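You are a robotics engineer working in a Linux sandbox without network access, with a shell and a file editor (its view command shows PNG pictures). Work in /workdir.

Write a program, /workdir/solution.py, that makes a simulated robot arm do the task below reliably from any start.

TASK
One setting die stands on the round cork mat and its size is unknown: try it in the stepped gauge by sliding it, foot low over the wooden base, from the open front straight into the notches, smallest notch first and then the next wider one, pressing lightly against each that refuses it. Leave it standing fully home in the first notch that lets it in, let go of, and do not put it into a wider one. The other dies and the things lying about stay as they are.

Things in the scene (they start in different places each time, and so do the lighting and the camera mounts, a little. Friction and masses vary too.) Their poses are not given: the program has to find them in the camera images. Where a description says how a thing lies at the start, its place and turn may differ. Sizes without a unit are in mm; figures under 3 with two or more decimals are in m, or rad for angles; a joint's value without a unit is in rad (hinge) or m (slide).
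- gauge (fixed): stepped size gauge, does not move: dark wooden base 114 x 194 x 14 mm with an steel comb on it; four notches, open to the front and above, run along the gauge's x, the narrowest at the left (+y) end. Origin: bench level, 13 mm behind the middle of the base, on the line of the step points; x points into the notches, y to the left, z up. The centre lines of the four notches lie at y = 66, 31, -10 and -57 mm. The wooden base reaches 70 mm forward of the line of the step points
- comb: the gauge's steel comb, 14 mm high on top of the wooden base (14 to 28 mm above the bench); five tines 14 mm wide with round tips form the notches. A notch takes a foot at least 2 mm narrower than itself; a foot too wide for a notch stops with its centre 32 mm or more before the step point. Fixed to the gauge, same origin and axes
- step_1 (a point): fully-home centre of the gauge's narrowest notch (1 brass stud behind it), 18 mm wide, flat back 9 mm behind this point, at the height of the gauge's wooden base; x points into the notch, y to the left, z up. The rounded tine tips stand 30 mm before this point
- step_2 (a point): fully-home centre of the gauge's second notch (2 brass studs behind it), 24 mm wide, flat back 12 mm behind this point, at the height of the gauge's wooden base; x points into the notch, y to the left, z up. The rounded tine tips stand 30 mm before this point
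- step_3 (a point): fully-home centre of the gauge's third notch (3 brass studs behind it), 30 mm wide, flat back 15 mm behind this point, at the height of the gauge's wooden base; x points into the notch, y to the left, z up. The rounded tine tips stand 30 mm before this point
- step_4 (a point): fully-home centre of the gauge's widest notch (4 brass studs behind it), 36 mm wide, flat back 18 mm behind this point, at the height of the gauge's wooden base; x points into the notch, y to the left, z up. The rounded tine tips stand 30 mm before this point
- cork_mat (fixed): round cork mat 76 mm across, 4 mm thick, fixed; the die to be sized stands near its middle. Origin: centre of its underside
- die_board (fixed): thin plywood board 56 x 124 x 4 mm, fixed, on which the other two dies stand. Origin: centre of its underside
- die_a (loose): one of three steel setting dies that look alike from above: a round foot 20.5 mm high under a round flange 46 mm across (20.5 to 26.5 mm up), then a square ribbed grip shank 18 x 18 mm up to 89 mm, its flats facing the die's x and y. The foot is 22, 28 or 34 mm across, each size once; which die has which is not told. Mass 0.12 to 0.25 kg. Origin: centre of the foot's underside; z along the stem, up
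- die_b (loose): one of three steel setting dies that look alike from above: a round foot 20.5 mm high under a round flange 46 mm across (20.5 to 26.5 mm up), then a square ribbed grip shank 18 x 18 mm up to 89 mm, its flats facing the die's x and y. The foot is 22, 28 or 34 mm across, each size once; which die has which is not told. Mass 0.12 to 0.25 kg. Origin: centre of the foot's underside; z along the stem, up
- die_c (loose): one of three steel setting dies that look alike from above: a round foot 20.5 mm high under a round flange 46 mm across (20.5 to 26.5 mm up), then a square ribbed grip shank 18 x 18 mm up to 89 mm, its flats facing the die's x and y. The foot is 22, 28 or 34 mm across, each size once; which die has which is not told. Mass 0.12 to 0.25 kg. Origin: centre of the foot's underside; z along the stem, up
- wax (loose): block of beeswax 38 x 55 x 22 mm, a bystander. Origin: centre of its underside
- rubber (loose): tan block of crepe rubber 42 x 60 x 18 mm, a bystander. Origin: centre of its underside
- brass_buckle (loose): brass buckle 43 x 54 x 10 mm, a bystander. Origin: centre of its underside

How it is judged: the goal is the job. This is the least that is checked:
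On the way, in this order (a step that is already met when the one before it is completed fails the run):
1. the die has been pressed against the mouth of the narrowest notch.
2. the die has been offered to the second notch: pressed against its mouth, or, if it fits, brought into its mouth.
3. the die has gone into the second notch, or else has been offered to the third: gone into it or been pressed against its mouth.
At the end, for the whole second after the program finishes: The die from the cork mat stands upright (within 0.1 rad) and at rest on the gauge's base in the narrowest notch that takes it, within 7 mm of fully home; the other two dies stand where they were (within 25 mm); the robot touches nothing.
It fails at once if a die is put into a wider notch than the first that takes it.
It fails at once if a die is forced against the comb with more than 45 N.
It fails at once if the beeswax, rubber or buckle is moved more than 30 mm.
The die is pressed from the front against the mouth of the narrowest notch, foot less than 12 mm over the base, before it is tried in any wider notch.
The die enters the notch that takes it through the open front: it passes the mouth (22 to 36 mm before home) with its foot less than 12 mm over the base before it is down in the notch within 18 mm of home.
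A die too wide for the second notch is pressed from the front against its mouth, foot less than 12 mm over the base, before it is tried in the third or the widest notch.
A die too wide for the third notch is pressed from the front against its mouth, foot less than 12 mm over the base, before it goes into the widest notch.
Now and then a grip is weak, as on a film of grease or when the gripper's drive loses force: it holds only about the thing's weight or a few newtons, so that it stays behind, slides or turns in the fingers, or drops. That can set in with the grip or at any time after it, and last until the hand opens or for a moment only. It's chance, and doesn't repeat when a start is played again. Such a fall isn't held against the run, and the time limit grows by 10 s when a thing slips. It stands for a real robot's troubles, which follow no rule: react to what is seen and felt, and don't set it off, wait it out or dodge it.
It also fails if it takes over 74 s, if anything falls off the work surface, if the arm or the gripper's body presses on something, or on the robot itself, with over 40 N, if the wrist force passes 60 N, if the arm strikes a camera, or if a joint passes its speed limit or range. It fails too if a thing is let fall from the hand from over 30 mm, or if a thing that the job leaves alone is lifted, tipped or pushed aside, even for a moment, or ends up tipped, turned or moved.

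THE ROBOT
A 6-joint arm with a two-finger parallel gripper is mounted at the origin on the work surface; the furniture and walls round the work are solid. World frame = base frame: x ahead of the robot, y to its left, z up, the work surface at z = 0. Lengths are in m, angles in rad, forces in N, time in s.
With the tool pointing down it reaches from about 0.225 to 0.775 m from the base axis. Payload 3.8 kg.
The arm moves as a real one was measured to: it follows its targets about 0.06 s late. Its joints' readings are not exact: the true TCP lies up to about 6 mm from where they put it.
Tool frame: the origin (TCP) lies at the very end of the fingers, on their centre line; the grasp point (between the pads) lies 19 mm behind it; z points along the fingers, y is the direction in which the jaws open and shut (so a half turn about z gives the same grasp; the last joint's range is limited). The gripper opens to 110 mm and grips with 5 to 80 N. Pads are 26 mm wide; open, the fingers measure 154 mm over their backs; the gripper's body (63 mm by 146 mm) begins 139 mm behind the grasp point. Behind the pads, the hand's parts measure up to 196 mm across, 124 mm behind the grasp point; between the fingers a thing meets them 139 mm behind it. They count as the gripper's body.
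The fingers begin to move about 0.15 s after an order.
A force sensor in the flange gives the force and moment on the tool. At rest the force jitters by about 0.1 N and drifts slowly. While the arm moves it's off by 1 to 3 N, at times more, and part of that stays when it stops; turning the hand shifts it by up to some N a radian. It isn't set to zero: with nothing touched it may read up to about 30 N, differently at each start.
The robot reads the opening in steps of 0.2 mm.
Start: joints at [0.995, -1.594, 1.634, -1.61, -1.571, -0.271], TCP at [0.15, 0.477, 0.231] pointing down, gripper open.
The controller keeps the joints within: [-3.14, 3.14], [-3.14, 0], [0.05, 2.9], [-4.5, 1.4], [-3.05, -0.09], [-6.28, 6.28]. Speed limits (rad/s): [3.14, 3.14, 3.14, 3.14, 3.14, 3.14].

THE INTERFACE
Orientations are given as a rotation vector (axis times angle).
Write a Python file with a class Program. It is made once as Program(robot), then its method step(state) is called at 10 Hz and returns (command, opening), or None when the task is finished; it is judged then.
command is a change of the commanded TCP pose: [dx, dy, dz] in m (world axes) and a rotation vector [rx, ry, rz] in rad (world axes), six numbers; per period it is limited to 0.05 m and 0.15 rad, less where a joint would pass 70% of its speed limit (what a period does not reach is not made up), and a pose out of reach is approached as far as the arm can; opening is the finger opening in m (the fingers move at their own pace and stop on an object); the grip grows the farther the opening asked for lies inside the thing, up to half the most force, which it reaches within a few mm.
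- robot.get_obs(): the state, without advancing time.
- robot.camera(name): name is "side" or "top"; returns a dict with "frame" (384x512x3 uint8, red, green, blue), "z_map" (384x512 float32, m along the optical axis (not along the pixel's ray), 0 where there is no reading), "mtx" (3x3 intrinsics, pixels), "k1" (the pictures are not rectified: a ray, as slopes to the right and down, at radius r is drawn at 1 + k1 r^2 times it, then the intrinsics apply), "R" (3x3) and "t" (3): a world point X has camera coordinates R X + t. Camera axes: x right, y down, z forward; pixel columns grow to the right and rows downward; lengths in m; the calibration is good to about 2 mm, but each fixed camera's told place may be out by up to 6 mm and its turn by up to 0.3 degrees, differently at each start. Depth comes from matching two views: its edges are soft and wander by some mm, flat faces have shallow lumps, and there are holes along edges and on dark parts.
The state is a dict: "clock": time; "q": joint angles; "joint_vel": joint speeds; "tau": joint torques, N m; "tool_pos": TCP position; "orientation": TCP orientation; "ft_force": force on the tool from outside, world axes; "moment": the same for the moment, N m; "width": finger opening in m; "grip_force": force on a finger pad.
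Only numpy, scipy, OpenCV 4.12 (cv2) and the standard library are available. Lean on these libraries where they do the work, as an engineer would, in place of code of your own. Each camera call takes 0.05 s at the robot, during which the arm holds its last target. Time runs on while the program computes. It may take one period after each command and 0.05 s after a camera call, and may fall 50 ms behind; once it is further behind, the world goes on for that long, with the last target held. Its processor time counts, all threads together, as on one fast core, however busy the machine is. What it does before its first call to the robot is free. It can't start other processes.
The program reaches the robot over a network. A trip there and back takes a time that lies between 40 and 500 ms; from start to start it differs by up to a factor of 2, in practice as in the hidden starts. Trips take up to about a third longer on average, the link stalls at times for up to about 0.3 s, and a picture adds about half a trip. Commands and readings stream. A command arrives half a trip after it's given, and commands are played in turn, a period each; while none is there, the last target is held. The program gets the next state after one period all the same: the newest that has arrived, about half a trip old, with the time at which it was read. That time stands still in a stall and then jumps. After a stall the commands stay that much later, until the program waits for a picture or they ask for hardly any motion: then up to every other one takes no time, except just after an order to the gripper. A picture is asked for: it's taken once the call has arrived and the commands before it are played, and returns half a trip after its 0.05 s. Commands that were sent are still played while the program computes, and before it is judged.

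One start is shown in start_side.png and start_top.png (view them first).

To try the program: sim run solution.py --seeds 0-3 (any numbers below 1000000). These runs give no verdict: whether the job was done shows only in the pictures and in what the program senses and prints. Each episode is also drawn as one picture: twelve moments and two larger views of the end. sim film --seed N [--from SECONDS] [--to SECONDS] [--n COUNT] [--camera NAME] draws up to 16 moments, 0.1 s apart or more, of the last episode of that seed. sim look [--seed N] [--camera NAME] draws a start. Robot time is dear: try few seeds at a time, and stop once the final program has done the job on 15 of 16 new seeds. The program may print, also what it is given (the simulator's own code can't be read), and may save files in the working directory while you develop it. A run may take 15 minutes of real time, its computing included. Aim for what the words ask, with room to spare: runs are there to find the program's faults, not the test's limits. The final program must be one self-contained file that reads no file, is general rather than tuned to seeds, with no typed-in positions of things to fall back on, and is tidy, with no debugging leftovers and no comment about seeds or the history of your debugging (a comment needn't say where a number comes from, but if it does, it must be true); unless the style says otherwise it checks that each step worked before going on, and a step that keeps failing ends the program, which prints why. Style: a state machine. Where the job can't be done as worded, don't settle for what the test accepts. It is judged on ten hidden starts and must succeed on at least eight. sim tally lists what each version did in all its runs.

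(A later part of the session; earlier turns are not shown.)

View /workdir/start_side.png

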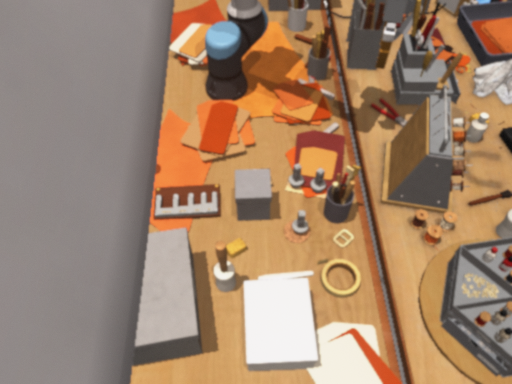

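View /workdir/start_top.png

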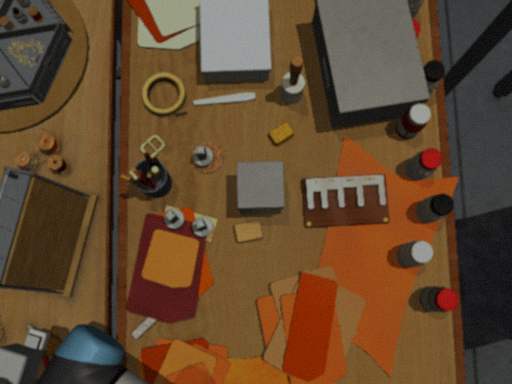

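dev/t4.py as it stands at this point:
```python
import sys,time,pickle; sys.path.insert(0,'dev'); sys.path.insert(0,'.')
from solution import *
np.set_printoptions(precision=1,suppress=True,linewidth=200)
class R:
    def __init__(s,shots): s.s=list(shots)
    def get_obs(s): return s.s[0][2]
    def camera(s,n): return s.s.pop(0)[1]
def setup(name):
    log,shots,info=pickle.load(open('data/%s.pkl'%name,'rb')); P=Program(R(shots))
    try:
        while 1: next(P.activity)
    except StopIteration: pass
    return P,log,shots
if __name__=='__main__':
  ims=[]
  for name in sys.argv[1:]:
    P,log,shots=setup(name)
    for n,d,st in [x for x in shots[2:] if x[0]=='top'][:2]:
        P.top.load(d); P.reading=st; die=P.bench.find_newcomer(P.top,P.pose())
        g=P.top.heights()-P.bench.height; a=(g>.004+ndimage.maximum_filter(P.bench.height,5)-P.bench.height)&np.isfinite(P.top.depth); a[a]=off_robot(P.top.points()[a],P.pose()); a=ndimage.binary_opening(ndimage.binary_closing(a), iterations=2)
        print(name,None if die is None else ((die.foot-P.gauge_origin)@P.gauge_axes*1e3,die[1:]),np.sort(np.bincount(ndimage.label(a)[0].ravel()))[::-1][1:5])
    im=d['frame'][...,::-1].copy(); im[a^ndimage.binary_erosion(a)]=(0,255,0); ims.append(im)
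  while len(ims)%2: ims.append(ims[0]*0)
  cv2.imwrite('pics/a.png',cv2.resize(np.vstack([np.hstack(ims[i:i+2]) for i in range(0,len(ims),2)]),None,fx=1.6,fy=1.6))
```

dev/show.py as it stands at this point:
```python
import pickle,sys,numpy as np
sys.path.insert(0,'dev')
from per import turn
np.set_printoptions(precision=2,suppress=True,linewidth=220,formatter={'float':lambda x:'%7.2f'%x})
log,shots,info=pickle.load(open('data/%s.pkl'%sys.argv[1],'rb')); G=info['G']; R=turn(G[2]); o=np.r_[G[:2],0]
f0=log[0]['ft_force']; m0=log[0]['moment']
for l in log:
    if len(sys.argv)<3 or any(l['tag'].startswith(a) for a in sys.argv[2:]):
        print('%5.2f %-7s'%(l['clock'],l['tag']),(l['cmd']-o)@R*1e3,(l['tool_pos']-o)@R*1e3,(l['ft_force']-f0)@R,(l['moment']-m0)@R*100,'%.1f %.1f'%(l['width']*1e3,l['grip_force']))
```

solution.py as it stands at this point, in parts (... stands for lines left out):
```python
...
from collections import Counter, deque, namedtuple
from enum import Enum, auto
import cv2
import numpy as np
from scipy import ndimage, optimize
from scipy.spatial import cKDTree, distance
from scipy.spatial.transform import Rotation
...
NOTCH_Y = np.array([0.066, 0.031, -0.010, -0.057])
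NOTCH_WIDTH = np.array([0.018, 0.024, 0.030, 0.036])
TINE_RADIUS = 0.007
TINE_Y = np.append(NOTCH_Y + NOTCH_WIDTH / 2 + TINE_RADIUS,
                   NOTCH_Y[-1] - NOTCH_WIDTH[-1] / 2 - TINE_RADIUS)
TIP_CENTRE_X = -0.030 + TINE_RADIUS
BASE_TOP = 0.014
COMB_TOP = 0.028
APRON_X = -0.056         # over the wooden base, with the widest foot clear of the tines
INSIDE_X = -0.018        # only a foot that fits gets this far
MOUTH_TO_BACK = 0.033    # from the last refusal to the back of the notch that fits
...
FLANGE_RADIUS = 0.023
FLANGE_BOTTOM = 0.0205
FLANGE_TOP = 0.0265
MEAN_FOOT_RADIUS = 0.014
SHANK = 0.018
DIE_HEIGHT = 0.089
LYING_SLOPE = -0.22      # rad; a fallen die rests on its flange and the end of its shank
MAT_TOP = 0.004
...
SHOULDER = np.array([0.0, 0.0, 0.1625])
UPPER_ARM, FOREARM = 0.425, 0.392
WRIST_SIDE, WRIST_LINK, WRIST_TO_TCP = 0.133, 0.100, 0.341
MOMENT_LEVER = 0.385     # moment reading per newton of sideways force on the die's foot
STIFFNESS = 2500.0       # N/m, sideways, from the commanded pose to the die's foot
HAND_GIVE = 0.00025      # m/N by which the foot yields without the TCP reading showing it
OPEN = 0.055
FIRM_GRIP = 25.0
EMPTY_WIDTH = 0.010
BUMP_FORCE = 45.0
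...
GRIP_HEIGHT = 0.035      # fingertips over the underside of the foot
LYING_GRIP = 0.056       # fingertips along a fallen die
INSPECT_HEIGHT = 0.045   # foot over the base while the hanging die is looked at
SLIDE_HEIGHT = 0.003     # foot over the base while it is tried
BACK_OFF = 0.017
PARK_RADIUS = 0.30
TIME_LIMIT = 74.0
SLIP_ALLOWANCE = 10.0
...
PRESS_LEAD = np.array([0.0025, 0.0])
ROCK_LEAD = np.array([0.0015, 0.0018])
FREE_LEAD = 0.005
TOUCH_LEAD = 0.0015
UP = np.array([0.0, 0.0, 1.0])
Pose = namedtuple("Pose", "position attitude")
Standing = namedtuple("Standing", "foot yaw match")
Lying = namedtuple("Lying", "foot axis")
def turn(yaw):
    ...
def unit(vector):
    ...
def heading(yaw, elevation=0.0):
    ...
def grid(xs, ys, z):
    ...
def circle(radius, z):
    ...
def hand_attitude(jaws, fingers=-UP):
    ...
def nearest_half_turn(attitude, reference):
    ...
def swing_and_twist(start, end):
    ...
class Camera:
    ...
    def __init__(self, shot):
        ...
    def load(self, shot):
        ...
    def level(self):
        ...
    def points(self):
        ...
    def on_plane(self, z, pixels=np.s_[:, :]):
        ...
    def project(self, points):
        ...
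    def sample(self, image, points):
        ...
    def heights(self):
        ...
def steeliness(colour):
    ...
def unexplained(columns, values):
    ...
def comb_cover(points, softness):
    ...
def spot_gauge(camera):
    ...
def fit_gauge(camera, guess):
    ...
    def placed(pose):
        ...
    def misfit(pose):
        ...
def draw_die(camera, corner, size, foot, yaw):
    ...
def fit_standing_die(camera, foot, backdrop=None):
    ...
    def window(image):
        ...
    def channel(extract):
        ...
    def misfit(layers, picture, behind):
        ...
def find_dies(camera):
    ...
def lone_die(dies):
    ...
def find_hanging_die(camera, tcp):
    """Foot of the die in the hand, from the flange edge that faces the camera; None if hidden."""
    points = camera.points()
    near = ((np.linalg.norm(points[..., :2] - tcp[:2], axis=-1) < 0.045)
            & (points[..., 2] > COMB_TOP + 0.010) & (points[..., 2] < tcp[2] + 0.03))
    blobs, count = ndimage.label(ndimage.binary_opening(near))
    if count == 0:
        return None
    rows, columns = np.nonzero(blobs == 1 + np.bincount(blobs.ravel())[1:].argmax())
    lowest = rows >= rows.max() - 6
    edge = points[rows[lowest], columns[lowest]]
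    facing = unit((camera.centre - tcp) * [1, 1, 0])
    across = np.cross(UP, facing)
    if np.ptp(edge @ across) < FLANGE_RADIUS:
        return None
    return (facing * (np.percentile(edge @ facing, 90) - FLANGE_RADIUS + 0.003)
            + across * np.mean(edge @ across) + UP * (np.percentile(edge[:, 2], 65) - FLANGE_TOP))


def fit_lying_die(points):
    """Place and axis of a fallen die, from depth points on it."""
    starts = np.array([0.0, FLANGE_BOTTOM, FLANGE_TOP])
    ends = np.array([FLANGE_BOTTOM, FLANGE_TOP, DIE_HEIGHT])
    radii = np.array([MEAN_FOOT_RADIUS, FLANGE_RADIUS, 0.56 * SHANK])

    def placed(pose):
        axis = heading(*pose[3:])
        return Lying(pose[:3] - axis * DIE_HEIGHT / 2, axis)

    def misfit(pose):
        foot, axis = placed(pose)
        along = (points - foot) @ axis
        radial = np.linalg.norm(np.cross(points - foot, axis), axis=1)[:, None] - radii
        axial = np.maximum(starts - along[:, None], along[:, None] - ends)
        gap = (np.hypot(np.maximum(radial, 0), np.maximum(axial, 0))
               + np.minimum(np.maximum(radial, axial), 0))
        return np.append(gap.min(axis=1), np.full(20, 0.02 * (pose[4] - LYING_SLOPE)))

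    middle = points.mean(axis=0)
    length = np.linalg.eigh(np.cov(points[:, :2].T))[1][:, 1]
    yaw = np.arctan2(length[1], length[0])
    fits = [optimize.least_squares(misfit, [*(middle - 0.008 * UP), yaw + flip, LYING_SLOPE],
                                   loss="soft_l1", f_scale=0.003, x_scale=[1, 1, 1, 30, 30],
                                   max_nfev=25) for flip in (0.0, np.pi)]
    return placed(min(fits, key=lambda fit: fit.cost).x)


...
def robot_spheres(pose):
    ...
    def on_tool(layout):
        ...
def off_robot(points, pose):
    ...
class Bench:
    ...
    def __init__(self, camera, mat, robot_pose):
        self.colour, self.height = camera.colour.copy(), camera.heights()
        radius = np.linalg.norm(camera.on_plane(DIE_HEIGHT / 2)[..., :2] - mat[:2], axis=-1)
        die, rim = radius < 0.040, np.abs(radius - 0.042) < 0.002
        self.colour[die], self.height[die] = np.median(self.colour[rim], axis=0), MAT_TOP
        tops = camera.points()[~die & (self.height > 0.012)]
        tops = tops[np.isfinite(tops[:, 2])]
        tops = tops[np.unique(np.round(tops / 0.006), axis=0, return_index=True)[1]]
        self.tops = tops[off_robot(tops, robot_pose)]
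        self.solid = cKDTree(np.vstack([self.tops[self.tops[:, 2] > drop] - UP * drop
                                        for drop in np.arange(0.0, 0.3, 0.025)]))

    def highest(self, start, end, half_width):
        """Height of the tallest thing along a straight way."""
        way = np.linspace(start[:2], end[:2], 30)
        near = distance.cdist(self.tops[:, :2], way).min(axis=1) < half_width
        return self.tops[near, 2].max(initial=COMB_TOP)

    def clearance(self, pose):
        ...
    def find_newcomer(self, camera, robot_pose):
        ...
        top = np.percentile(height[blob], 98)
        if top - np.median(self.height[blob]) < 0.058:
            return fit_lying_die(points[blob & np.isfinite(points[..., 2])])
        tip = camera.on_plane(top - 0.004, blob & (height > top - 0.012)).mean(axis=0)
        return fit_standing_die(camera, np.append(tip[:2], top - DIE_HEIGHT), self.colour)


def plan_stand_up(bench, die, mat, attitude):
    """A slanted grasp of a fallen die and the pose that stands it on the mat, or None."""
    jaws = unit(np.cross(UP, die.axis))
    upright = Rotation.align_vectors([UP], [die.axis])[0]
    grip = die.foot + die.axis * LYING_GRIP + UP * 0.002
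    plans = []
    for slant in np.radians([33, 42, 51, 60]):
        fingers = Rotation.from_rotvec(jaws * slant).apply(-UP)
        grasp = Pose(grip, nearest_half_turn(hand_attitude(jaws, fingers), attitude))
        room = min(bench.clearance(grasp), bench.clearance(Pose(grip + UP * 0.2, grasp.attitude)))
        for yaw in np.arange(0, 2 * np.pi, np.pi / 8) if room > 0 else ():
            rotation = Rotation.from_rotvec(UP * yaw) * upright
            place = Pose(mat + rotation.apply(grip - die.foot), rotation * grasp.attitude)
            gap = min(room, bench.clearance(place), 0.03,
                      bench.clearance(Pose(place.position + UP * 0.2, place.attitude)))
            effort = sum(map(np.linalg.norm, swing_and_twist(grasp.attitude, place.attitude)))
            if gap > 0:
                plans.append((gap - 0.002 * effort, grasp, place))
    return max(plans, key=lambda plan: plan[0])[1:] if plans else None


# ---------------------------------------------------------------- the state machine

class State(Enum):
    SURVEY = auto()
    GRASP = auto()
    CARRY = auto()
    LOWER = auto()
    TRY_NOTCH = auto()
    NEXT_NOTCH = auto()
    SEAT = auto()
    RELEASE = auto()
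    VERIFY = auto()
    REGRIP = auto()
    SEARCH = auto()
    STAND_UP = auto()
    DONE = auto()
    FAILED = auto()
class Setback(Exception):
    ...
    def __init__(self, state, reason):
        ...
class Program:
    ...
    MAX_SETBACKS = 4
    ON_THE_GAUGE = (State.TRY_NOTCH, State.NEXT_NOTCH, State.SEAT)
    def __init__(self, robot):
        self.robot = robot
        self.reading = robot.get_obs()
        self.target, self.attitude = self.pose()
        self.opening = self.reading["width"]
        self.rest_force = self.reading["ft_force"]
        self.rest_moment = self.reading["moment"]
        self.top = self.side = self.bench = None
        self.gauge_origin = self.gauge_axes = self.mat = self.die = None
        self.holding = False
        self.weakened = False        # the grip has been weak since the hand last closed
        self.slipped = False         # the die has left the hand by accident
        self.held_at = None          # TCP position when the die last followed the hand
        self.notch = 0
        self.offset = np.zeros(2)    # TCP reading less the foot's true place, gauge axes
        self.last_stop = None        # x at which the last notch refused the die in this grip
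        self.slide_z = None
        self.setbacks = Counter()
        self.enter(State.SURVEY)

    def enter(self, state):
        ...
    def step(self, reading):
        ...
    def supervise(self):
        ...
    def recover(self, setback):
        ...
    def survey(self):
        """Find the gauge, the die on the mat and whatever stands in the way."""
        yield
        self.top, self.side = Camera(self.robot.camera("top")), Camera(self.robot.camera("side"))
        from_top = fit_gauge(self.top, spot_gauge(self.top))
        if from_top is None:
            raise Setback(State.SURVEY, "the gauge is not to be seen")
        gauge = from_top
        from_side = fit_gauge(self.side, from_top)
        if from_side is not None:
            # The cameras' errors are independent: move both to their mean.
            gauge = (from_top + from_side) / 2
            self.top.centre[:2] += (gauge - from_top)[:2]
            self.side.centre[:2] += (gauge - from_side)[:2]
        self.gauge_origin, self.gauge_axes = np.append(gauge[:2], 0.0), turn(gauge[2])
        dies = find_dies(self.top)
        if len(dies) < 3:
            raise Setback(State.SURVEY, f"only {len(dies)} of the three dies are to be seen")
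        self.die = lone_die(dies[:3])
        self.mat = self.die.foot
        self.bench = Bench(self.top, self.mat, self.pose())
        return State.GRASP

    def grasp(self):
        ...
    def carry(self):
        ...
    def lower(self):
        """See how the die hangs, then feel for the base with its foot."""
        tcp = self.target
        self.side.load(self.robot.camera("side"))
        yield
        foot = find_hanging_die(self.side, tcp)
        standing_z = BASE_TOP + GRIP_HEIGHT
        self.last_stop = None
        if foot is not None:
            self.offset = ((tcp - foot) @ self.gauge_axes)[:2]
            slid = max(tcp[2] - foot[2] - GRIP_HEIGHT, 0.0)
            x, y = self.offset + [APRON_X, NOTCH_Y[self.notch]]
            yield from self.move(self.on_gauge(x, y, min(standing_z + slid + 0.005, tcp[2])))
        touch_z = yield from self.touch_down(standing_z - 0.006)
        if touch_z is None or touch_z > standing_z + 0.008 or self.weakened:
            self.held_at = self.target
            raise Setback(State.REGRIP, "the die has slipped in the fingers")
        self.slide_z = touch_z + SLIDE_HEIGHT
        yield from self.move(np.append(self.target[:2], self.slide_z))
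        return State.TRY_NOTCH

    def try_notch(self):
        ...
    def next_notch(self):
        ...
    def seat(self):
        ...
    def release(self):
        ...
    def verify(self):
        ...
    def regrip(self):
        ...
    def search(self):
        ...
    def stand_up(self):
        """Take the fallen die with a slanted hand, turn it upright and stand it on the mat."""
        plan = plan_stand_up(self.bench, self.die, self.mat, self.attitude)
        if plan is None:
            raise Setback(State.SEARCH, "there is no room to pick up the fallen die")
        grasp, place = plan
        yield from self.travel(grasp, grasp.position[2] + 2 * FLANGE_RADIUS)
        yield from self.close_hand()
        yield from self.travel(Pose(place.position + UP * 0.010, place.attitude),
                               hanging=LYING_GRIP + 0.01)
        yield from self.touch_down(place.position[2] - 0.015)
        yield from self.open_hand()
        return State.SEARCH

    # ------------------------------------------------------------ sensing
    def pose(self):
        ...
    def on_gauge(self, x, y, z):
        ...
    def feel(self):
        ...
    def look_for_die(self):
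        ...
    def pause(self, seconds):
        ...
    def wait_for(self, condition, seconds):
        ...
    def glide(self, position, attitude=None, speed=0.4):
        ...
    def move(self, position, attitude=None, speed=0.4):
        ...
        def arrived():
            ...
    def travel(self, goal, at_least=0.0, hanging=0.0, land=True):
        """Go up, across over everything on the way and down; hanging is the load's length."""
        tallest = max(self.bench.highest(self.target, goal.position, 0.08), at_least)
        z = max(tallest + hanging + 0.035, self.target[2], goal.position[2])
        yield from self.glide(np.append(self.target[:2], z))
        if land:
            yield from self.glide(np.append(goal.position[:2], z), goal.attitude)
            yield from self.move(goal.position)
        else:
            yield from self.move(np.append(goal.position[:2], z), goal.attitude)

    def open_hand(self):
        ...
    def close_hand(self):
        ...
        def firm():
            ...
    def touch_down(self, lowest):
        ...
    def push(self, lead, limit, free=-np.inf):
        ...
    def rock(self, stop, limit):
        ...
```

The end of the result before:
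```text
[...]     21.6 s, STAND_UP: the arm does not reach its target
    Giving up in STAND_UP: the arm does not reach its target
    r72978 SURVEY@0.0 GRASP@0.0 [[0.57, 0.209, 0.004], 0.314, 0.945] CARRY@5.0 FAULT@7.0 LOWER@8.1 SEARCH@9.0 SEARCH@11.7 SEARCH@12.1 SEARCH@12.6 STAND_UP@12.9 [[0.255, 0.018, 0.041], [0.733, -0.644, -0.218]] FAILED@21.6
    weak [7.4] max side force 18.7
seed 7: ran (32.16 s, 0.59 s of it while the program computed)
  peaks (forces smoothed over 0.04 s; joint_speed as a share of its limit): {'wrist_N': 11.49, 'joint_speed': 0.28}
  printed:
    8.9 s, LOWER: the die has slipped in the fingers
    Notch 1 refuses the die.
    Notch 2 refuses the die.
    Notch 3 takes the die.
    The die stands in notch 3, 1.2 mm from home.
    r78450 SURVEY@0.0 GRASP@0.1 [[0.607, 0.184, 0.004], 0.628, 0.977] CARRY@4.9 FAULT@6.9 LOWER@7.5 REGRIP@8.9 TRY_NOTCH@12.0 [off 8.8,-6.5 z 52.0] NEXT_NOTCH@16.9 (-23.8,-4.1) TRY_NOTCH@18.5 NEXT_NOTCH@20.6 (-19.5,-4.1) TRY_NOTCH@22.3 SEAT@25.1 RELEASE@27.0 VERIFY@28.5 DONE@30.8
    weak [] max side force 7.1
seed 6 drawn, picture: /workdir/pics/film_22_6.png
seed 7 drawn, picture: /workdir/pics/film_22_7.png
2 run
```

```bash
cd /workdir; python3 dev/t4.py r101390 r100978 r72978; sim film --seed 5 --from 6 --to 24 --n 16; python3 dev/show.py r72978 STAND_UP | cut -c1-150 | sed -n '20,60p'
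```

View /workdir/pics/a.png

View /workdir/pics/film_22_6.png

```text
r101390 (array([ 42.2, 286.3,  23.7]), (array([ 0.2,  1. , -0.2]),)) [535  24  18  13]
r101390 (array([ 41.2, 286.9,  23.3]), (array([ 0.2,  1. , -0.2]),)) [516  87  13  13]
r100978 (array([-13.9, 212.4, 145.9]), (array([ 0. , -1. , -0.3]),)) [583  23  18  13]
r100978 (array([ 33.2, 331.8,   2. ]), (np.float64(1.361356816555577), np.float32(0.958603))) [419  41  13]
r72978 None [76 58 50 45]
r72978 None [38 34 32 24]
picture: /workdir/pics/part_0_5.png
14.84 STAND_UP [-226.09   88.50   57.57] [-225.84   88.34  151.61] [  -4.78   -0.93    5.12] [-163.46 -157.00  -31.36] 54.9 0.0
14.93 STAND_UP [-226.09   88.50   38.44] [-225.80   88.32  126.55] [  -5.11   -2.03    4.93] [-175.68 -172.01  -29.15] 54.9 0.0
15.04 STAND_UP [-226.09   88.50   31.19] [-225.93   88.40   90.45] [  -5.27   -2.16    5.20] [-182.51 -180.08  -27.62] 54.9 0.0
15.14 STAND_UP [-226.09   88.50   31.19] [-226.04   88.47   62.73] [  -2.99   -0.67    2.99] [-193.75 -195.42  -29.45] 54.9 0.0
15.24 STAND_UP [-226.09   88.50   31.19] [-226.19   88.57   42.17] [  -3.80   -0.45    1.34] [-205.36 -209.49  -33.82] 54.9 0.0
15.34 STAND_UP [-226.09   88.50   31.19] [-227.20   88.81   33.67] [  -6.98   -5.08   33.89] [ 217.12  602.32   94.32] 55.1 14.8
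15.43 STAND_UP [-226.09   88.50   31.19] [-227.67   88.97   33.00] [  -6.72   -3.59   37.73] [ 274.63  685.96   87.83] 55.1 16.3
15.53 STAND_UP [-226.09   88.50   31.19] [-227.54   88.95   33.11] [  -7.02   -3.68   36.83] [ 270.19  665.93   79.47] 55.1 15.8
15.64 STAND_UP [-226.09   88.50   31.19] [-227.52   88.95   33.13] [  -7.55   -3.51   36.85] [ 271.06  665.17   77.16] 55.1 15.8
15.74 STAND_UP [-226.09   88.50   31.19] [-227.52   88.95   33.14] [  -7.17   -3.38   37.01] [ 270.18  664.67   76.14] 55.1 15.7
15.84 STAND_UP [-226.09   88.50   31.19] [-227.51   88.94   33.13] [  -7.13   -3.21   36.61] [ 270.96  664.35   76.72] 55.1 15.7
15.94 STAND_UP [-226.09   88.50   31.19] [-227.51   88.94   33.13] [  -7.26   -3.22   36.67] [ 271.01  665.03   76.34] 55.1 15.7
16.04 STAND_UP [-226.09   88.50   31.19] [-227.51   88.94   33.13] [  -7.08   -3.43   36.76] [ 271.67  664.67   76.76] 55.1 15.7
16.14 STAND_UP [-226.09   88.50   31.19] [-227.52   88.94   33.13] [  -6.98   -3.35   36.47] [ 271.62  664.92   76.60] 55.1 15.7
16.24 STAND_UP [-226.09   88.50   31.19] [-227.52   88.95   33.13] [  -7.40   -3.34   36.62] [ 271.17  665.17   77.25] 55.1 15.7
16.33 STAND_UP [-226.09   88.50   31.19] [-227.52   88.94   33.13] [  -7.18   -3.26   36.61] [ 270.97  664.47   77.16] 55.1 15.7
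16.43 STAND_UP [-226.09   88.50   31.19] [-227.51   88.93   33.13] [  -6.85   -3.35   36.73] [ 270.67  664.25   76.76] 55.1 15.7
16.54 STAND_UP [-226.09   88.50   31.19] [-227.52   88.95   33.13] [  -7.10   -3.53   36.58] [ 271.81  665.68   76.99] 55.1 15.7
16.64 STAND_UP [-226.09   88.50   31.19] [-227.51   88.95   33.14] [  -7.19   -3.34   36.69] [ 270.68  664.08   77.00] 55.1 15.7
16.73 STAND_UP [-226.09   88.50   31.19] [-227.51   88.94   33.13] [  -7.20   -3.27   36.63] [ 271.74  664.38   76.22] 55.1 15.7
16.84 STAND_UP [-226.09   88.50   31.19] [-227.52   88.95   33.14] [  -6.90   -3.49   36.77] [ 271.15  665.09   76.39] 55.1 15.7
16.93 STAND_UP [-226.09   88.50   31.19] [-227.52   88.95   33.13] [  -7.10   -3.24   36.69] [ 271.17  665.05   77.50] 55.1 15.7
17.04 STAND_UP [-226.09   88.50   31.19] [-227.51   88.94   33.13] [  -7.23   -3.42   36.68] [ 271.19  664.84   76.15] 55.1 15.7
17.05 STAND_UP [-226.09   88.50   31.19] [-227.51   88.95   33.13] [  -7.13   -3.26   36.83] [ 270.51  664.61   77.33] 55.1 15.7
17.24 STAND_UP [-226.09   88.50   31.19] [-227.52   88.94   33.13] [  -7.13   -3.21   36.92] [ 270.99  665.20   76.75] 55.1 15.7
17.34 STAND_UP [-226.09   88.50   31.19] [-227.52   88.95   33.13] [  -7.12   -3.43   36.72] [ 271.33  664.63   76.12] 55.1 15.7
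17.44 STAND_UP [-226.09   88.50   31.19] [-227.52   88.94   33.13] [  -6.91   -3.29   36.56] [ 271.64  664.59   75.89] 55.1 15.7
17.53 STAND_UP [-226.09   88.50   31.19] [-227.51   88.94   33.13] [  -6.80   -3.10   36.62] [ 271.34  665.32   76.82] 55.1 15.7
17.64 STAND_UP [-226.09   88.50   31.19] [-227.51   88.94   33.14] [  -7.26   -3.47   36.75] [ 270.46  664.99   76.26] 55.1 15.7
17.74 STAND_UP [-226.09   88.50   31.19] [-227.52   88.94   33.13] [  -7.21   -3.52   36.74] [ 270.49  663.71   76.22] 55.1 15.7
17.84 STAND_UP [-226.09   88.50   31.19] [-227.51   88.94   33.13] [  -7.22   -3.41   36.62] [ 270.97  664.76   76.48] 55.1 15.7
17.94 STAND_UP [-226.09   88.50   31.19] [-227.51   88.94   33.13] [  -7.27   -3.62   36.37] [ 271.23  665.46   76.31] 55.1 15.7
18.04 STAND_UP [-226.09   88.50   31.19] [-227.51   88.94   33.14] [  -6.93   -3.50   36.53] [ 271.10  664.21   76.43] 55.1 15.7
18.14 STAND_UP [-226.09   88.50   31.19] [-227.51   88.94   33.13] [  -7.06   -3.38   36.79] [ 270.81  664.13   76.28] 55.1 15.7
18.23 STAND_UP [-226.09   88.50   31.19] [-227.52   88.94   33.14] [  -7.18   -3.50   36.22] [ 270.17  665.05   76.92] 55.1 15.7
18.34 STAND_UP [-226.09   88.50   31.19] [-227.51   88.94   33.13] [  -7.34   -3.47   36.61] [ 271.54  664.27   77.07] 55.1 15.7
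18.44 STAND_UP [-226.09   88.50   31.19] [-227.51   88.94   33.13] [  -7.13   -3.58   36.71] [ 271.44  664.06   76.21] 55.1 15.7
18.54 STAND_UP [-226.09   88.50   31.19] [-227.51   88.94   33.14] [  -7.21   -3.35   36.51] [ 271.53  664.70   76.87] 55.1 15.7
18.63 STAND_UP [-226.09   88.50   31.19] [-227.52   88.94   33.14] [  -7.10   -3.53   36.59] [ 271.28  664.90   76.25] 55.1 15.7
18.74 STAND_UP [-226.09   88.50   31.19] [-227.52   88.95   33.14] [  -7.16   -3.65   36.64] [ 271.17  664.57   76.23] 55.1 15.7
18.84 STAND_UP [-226.09   88.50   31.19] [-227.52   88.95   33.13] [  -7.15   -3.36   36.68] [ 270.75  664.46   76.50] 55.1 15.7
```

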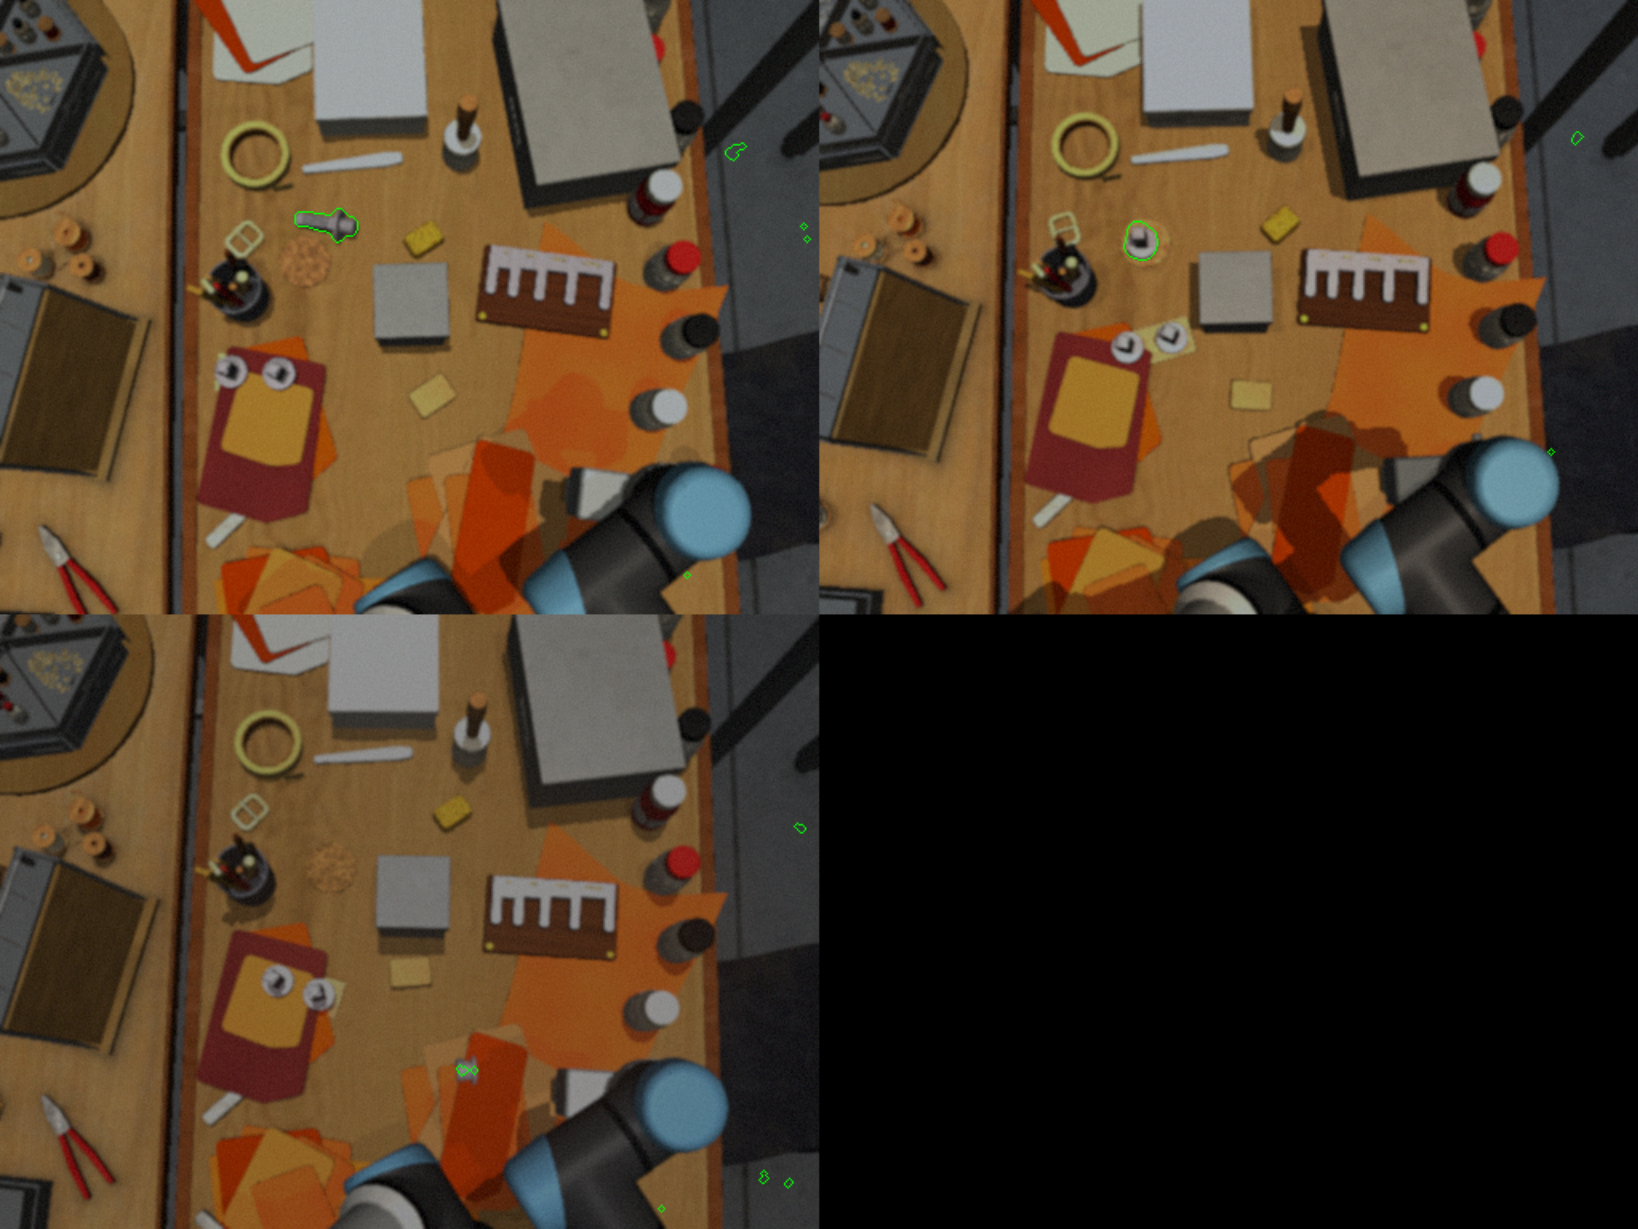

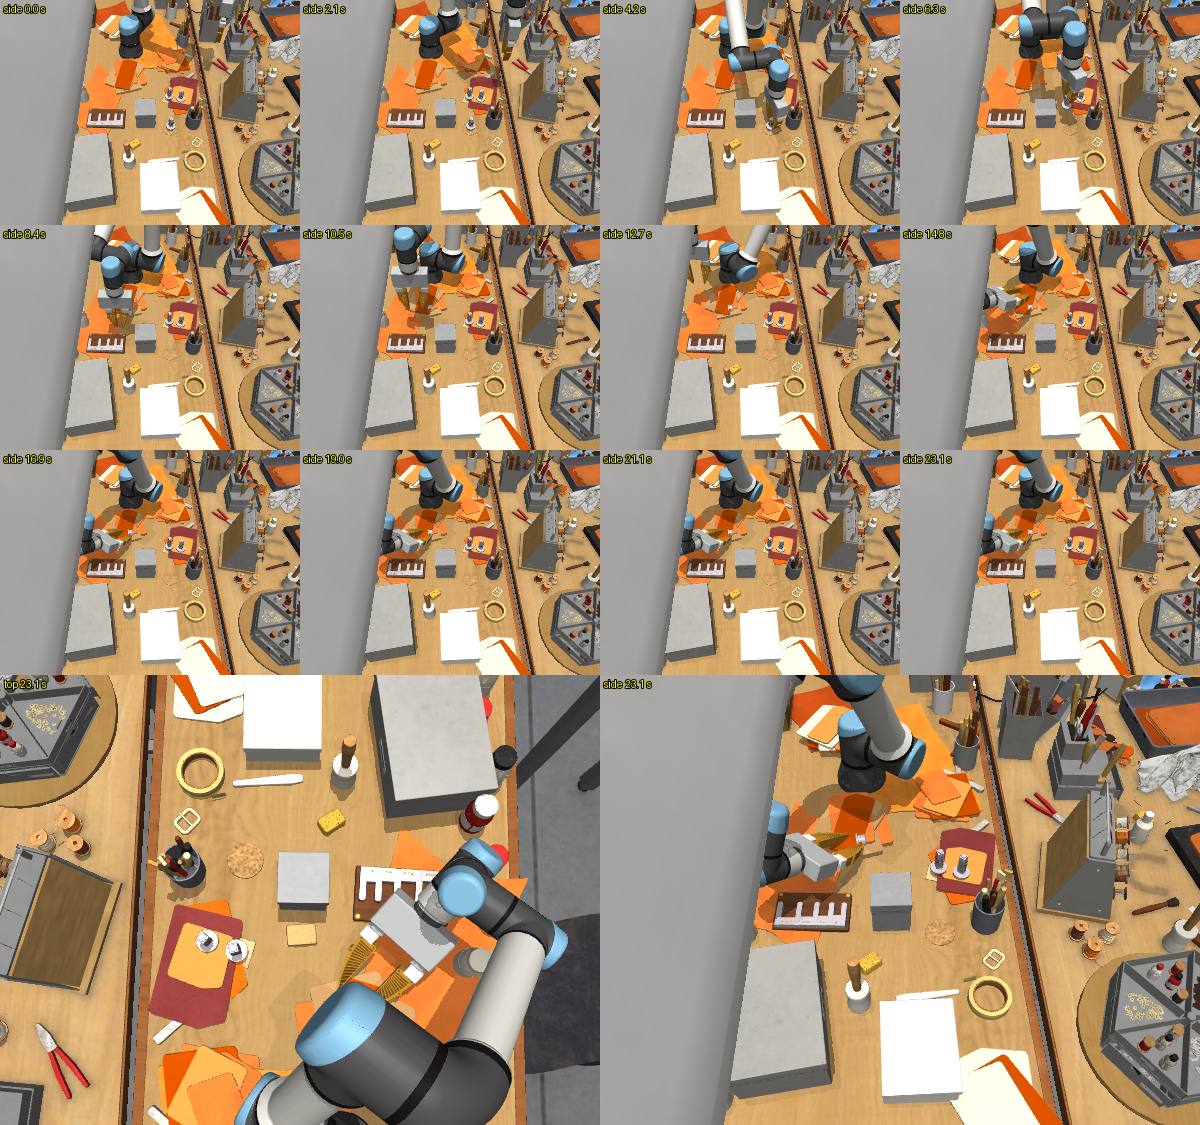

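```bash
cd /workdir; cat > dev/t5.py <<'E'
import sys; sys.path.insert(0,'dev')
from t4 import *
import solution
np.set_printoptions(precision=3)
P,log,shots=setup('r101390')
n,d,st=[x for x in shots[2:] if x[0]=='top'][0]; P.top.load(d); P.reading=st; die=P.bench.find_newcomer(P.top,P.pose())
jaws=unit(np.cross(UP,die.axis)); grip=die.foot+die.axis*LYING_GRIP; print(grip)
def det(pose):
    sp=robot_spheres(pose)
    if sp is None: return None
    return [ (P.bench.solid.query(p[:,:3])[0]-p[:,3]).min().round(3) for p in sp], P.bench.clearance(pose).round(3)
for sl in (0,20,33,42,51,60):
    a=hand_attitude(jaws,Rotation.from_rotvec(jaws*np.radians(sl)).apply(-UP)); print(sl,a.apply(UP),det(Pose(grip,a)),det(Pose(grip+UP*.2,a)))
for b in (43,52,61,70):
    print(b,[ float(np.round(P.bench.clearance(Pose(P.mat+UP*.056,hand_attitude(heading(y+np.pi/2),heading(y,np.radians(b-90)))))*1e3)) for y in np.arange(0,6.28,np.pi/8)])
# hanging die bias
for name,ty,tx in (('r105368',-5.6,None),('r98710',-4.4,-7.4),('r109281',-3.4,.8),('r100297',-5.8,4.2),('r100978',-1.5,-1.4)):
    P,log,shots=setup(name)
    n,d,st=[x for x in shots[2:] if x[0]=='side'][-1]; P.side.load(d); tcp=[l for l in log if l['tag']=='LOWER'][0]['cmd']
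    if name=='r100978': tcp=P.on_gauge(APRON_X,NOTCH_Y[0],.094)
    print(name,(tcp-find_hanging_die(P.side,tcp))@P.gauge_axes*1e3,tx,ty)
E
sed -i 's/facing = unit((camera.centre - tcp) \* \[1, 1, 0\])/facing = unit(camera.R[1] * [1, 1, 0])/' solution.py; python3 dev/t5.py
```

```text
[0.66  0.209 0.014]
0 [ 0.  0. -1.] ([np.float64(0.056), np.float64(0.059), np.float64(0.119)], np.float64(0.059)) ([np.float64(0.112), np.float64(0.196), np.float64(0.129)], np.float64(0.082))
20 [-0.071 -0.335 -0.94 ] ([np.float64(0.034), np.float64(0.029), np.float64(0.089)], np.float64(0.029)) ([np.float64(0.109), np.float64(0.172), np.float64(0.099)], np.float64(0.063))
33 [-0.113 -0.533 -0.839] ([np.float64(0.024), np.float64(0.018), np.float64(0.061)], np.float64(0.018)) ([np.float64(0.107), np.float64(0.154), np.float64(0.065)], np.float64(0.053))
42 [-0.138 -0.655 -0.743] ([np.float64(0.018), np.float64(0.017), np.float64(0.041)], np.float64(0.017)) None
51 [-0.161 -0.76  -0.629] ([np.float64(0.011), np.float64(0.019), np.float64(0.019)], np.float64(0.019)) None
60 [-0.179 -0.847 -0.5  ] None None
43 [18.0, 21.0, 13.0, 22.0, 15.0, 15.0, 35.0, 56.0, -inf, -inf, 15.0, -9.0, -17.0, -18.0, -25.0, -11.0]
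52 [17.0, 4.0, -3.0, 1.0, -2.0, 11.0, 11.0, -inf, -inf, -inf, -inf, -6.0, -26.0, -17.0, -28.0, -5.0]
61 [10.0, -15.0, -20.0, -19.0, -21.0, -1.0, -14.0, -inf, -inf, -inf, -inf, -inf, -22.0, -33.0, -25.0, -1.0]
70 [-10.0, -26.0, -39.0, -40.0, -40.0, -27.0, -23.0, -inf, -inf, -inf, -inf, -inf, -28.0, -61.0, -28.0, -14.0]
r105368 [-0.897 -4.827 41.439] None -5.6
r98710 [-5.455 -4.298 37.565] -7.4 -4.4
r109281 [ 1.649 -2.191 37.559] 0.8 -3.4
r100297 [ 4.213 -6.215 38.203] 4.2 -5.8
r100978 [ 5.091  2.572 32.884] -1.4 -1.5
```

```bash
cd /workdir; python3 - <<'E'
s=open('solution.py').read()
def rep(a,b):
    global s
    assert s.count(a)==1,a
    s=s.replace(a,b)
# lying fit quality
rep('''"""Place and axis of a fallen die, from depth points on it."""''','''"""Place and axis of a fallen die from depth points on it; None if they are not a whole die."""''')
rep("""    return placed(min(fits, key=lambda fit: fit.cost).x)
""","""    best = min(fits, key=lambda fit: fit.cost)
    die = placed(best.x)
    whole = 0.7 * DIE_HEIGHT < np.ptp(points @ die.axis) < 1.4 * DIE_HEIGHT
    return die if whole and np.median(np.abs(best.fun)) < 0.004 else None
""")
# open spots
rep("""    def highest(self, start""","""    def open_spots(self, camera):
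        \"\"\"The mat, and the middles of the widest bare patches of bench within easy reach.\"\"\"
        cell = 0.005
        plan = grid(np.arange(0.2, 0.8, cell), np.arange(-0.4, 0.4, cell), 0.0)
        edges = ndimage.gaussian_gradient_magnitude(self.colour.mean(axis=-1), 1.5)
        bare = (np.abs(camera.sample(self.height, plan)) < 0.007) & (camera.sample(edges, plan) < 2.5)
        room = ndimage.distance_transform_edt(np.pad(bare, 1))[1:-1, 1:-1] * cell
        room[np.abs(np.linalg.norm(plan, axis=-1) - 0.52) > 0.17] = 0
        spots = [self.mat]
        while room.max() > FLANGE_RADIUS + 0.005 and len(spots) < 5:
            spots.append(plan[np.unravel_index(room.argmax(), room.shape)])
            room[np.linalg.norm(plan - spots[-1], axis=-1) < 0.08] = 0
        return spots

    def highest(self, start""")
rep("""        self.colour, self.height = camera.colour.copy(), camera.heights()
""","""        self.mat, self.colour, self.height = mat, camera.colour.copy(), camera.heights()
""")
a=s.index("def plan_stand_up"); b=s.index("# ---------------------------------------------------------------- the state machine")
s=s[:a]+'''def lying_grasp(die, slant):
    """Grasp on the shank of a fallen die, the hand leaning away from the foot by the slant."""
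    jaws = unit(np.cross(UP, die.axis))
    fingers = Rotation.from_rotvec(jaws * slant).apply(-UP)
    depth = 0.004 - 0.007 * np.sin(slant)
    return Pose(die.foot + die.axis * LYING_GRIP - UP * depth, hand_attitude(jaws, fingers))


def plan_stand_up(bench, spots, die):
    """Where to grasp a fallen die and where to put it down; None if there is no room.

    A slanted grasp can stand it on its foot. Failing that, it is taken from above and laid
    down again where a slanted grasp has room.
    """
    def room(pose):
        gap = bench.clearance(pose)
        if gap < 0:
            return gap
        return min(gap, 0.03, bench.clearance(Pose(pose.position + UP * 0.15, pose.attitude)))

    def moved(grasp, foot, rotation):
        return Pose(foot + rotation.apply(grasp.position - die.foot), rotation * grasp.attitude)

    def roomiest(plans):
        def merit(plan):
            gap, grasp, place = plan
            effort = sum(map(np.linalg.norm, swing_and_twist(grasp.attitude, place.attitude)))
            return gap - 0.002 * effort

        plans = [plan for plan in plans if plan[0] > 0.003]
        return max(plans, key=merit)[1:] if plans else None

    turns = [Rotation.from_rotvec(UP * yaw) for yaw in np.arange(0, 2 * np.pi, np.pi / 6)]
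    upright = Rotation.align_vectors([UP], [die.axis])[0]
    standing = []
    for grasp in (lying_grasp(die, slant) for slant in np.radians([35, 45, 55])):
        gap = room(grasp)
        if gap > 0:
            places = [moved(grasp, spot, yaw * upright) for spot in spots for yaw in turns]
            standing += [(min(gap, room(place)), grasp, place) for place in places]
    plan = roomiest(standing)
    grasp, slanted = lying_grasp(die, 0.0), lying_grasp(die, np.radians(50))
    if plan is not None or room(grasp) < 0:
        return plan
    lying = []
    for spot in spots:
        for yaw in turns:
            foot = spot + UP * FLANGE_RADIUS + yaw.apply(UP * 0.005 - die.axis * DIE_HEIGHT / 2 * [1, 1, 0])
            place = moved(grasp, foot, yaw)
            lying.append((min(room(place), room(moved(slanted, foot, yaw))), grasp, place))
    return roomiest(lying)


'''+s[b:]
rep('''"""Take the fallen die with a slanted hand, turn it upright and stand it on the mat."""
        plan = plan_stand_up(self.bench, self.die, self.mat, self.attitude)''','''"""Pick the fallen die up and put it down on its foot, or where that can be done next."""
        plan = plan_stand_up(self.bench, self.bench.open_spots(self.top), self.die)''')
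a=s.index("        grasp, place = plan\n"); b=s.index("        yield from self.touch_down(place.position[2] - 0.015)")
s=s[:a]+'''        grasp, place = plan
        attitude = nearest_half_turn(grasp.attitude, self.attitude)
        yield from self.travel(Pose(grasp.position + UP * 0.008, attitude),
                               grasp.position[2] + 2 * FLANGE_RADIUS)
        if (yield from self.touch_down(grasp.position[2])) is not None:
            yield from self.move(self.target + UP * 0.002)
        yield from self.close_hand()
        attitude = place.attitude * grasp.attitude.inv() * attitude
        yield from self.travel(Pose(place.position + UP * 0.012, attitude), hanging=LYING_GRIP + 0.01)
'''+s[b:]
rep("self.gauge_origin = self.gauge_axes = self.mat = self.die = None","self.gauge_origin = self.gauge_axes = self.die = None")
rep("""        self.mat = self.die.foot
        self.bench = Bench(self.top, self.mat, self.pose())""","""        self.bench = Bench(self.top, self.die.foot, self.pose())""")
rep("""            self.offset = ((tcp - foot) @ self.gauge_axes)[:2]
            slid = max(tcp[2] - foot[2] - GRIP_HEIGHT, 0.0)
""","""            slid = max(tcp[2] - foot[2] - GRIP_HEIGHT, 0.0)
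            if slid < 0.015:  # any lower, and the flange blurs into the comb
                self.offset = ((tcp - foot) @ self.gauge_axes)[:2]
""")
rep("""        tallest = max(self.bench.highest(self.target, goal.position, 0.08), at_least)
        z = max(tallest + hanging + 0.035, self.target[2], goal.position[2])
""","""        under_load = max(self.bench.highest(self.target, goal.position, 0.05), at_least) + hanging
        under_hand = self.bench.highest(self.target, goal.position, 0.08)
        z = max(max(under_load, under_hand) + 0.035, self.target[2], goal.position[2])
""")
open('solution.py','w').write(s)
E
cat > dev/t6.py <<'E'
import sys; sys.path.insert(0,'dev')
from t4 import *
np.set_printoptions(precision=3)
rng=np.random.default_rng(0); ims=[]
for name in ('r101390','r100978','r72978','r98710'):
    P,log,shots=setup(name); sp=P.bench.open_spots(P.top); print(name,np.array(sp)[:,:2].round(2).tolist())
    im=P.top.colour[...,::-1].astype(np.uint8).copy(); res=Counter(); t=time.process_time()
    for s in sp: cv2.circle(im,tuple(P.top.project(s).astype(int)),12,(255,0,0),1)
    n=0
    while n<25:
        c=np.array([rng.uniform(.38,.68),rng.uniform(-.15,.28),0]); y=rng.uniform(0,6.28); ax=heading(y,LYING_SLOPE)
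        if P.bench.highest(c-ax*.045,c+ax*.045,.02)>.0281: continue
        n+=1; die=Lying(c-ax*[1,1,0]*.045+UP*.027,ax); pl=plan_stand_up(P.bench,sp,die)
        k='none' if pl is None else 'relay' if pl[0].attitude.apply(UP)[2]<-.99 else 'stand'; res[k]+=1
        cv2.arrowedLine(im,tuple(P.top.project(die.foot).astype(int)),tuple(P.top.project(die.foot+ax*.089).astype(int)),dict(none=(0,0,255),relay=(0,255,255),stand=(0,255,0))[k],1)
    print(res,(time.process_time()-t)/n); ims.append(im)
    for nm,d,st in [x for x in shots[2:] if x[0]=='top'][:4]:
        P.top.load(d); P.reading=st; print('  ',P.bench.find_newcomer(P.top,P.pose()))
cv2.imwrite('pics/a.png',cv2.resize(np.vstack([np.hstack(ims[i:i+2]) for i in range(0,len(ims),2)]),None,fx=1.6,fy=1.6))
E
OMP_NUM_THREADS=1 python3 dev/t6.py
```

View /workdir/pics/a.png

```text
r101390 [[0.6, 0.22], [0.35, 0.13], [0.65, 0.17], [0.42, -0.17], [0.41, -0.03]]
Counter({'relay': 16, 'stand': 5, 'none': 4}) 0.07609232576
   Lying(foot=array([0.649, 0.155, 0.024]), axis=array([ 0.204,  0.964, -0.172]))
   Lying(foot=array([0.648, 0.156, 0.023]), axis=array([ 0.221,  0.96 , -0.171]))
   Lying(foot=array([0.65 , 0.155, 0.023]), axis=array([ 0.197,  0.968, -0.154]))
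   Lying(foot=array([0.649, 0.156, 0.023]), axis=array([ 0.202,  0.966, -0.161]))
r100978 [[0.6, 0.21], [0.66, 0.19], [0.67, 0.11], [0.41, -0.13], [0.33, 0.13]]
Counter({'relay': 12, 'stand': 9, 'none': 4}) 0.06374774415999998
   None
   Standing(foot=array([0.605, 0.213, 0.002]), yaw=np.float64(1.361356816555577), match=np.float32(0.958603))
   Standing(foot=array([ 0.547, -0.083,  0.013]), yaw=np.float64(0.3141592653589793), match=np.float32(0.9444512))
r72978 [[0.57, 0.21], [0.63, 0.23], [0.67, 0.14], [0.33, 0.13], [0.4, 0.0]]
Counter({'relay': 16, 'stand': 6, 'none': 3}) 0.06333635539999996
   None
   None
   None
   None
r98710 [[0.67, 0.12], [0.65, 0.22], [0.33, 0.13], [0.61, -0.03], [0.4, 0.16]]
Counter({'stand': 16, 'relay': 6, 'none': 3}) 0.06082990936000002
   Standing(foot=array([ 0.517, -0.118,  0.013]), yaw=np.float64(0.41887902047863906), match=np.float32(0.9466841))
   Standing(foot=array([ 0.517, -0.119,  0.012]), yaw=np.float64(0.41887902047863906), match=np.float32(0.9469307))
   Standing(foot=array([ 0.517, -0.118,  0.013]), yaw=np.float64(0.5235987755982988), match=np.float32(0.94472957))
   Standing(foot=array([ 0.517, -0.118,  0.015]), yaw=np.float64(0.5235987755982988), match=np.float32(0.94629323))
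```

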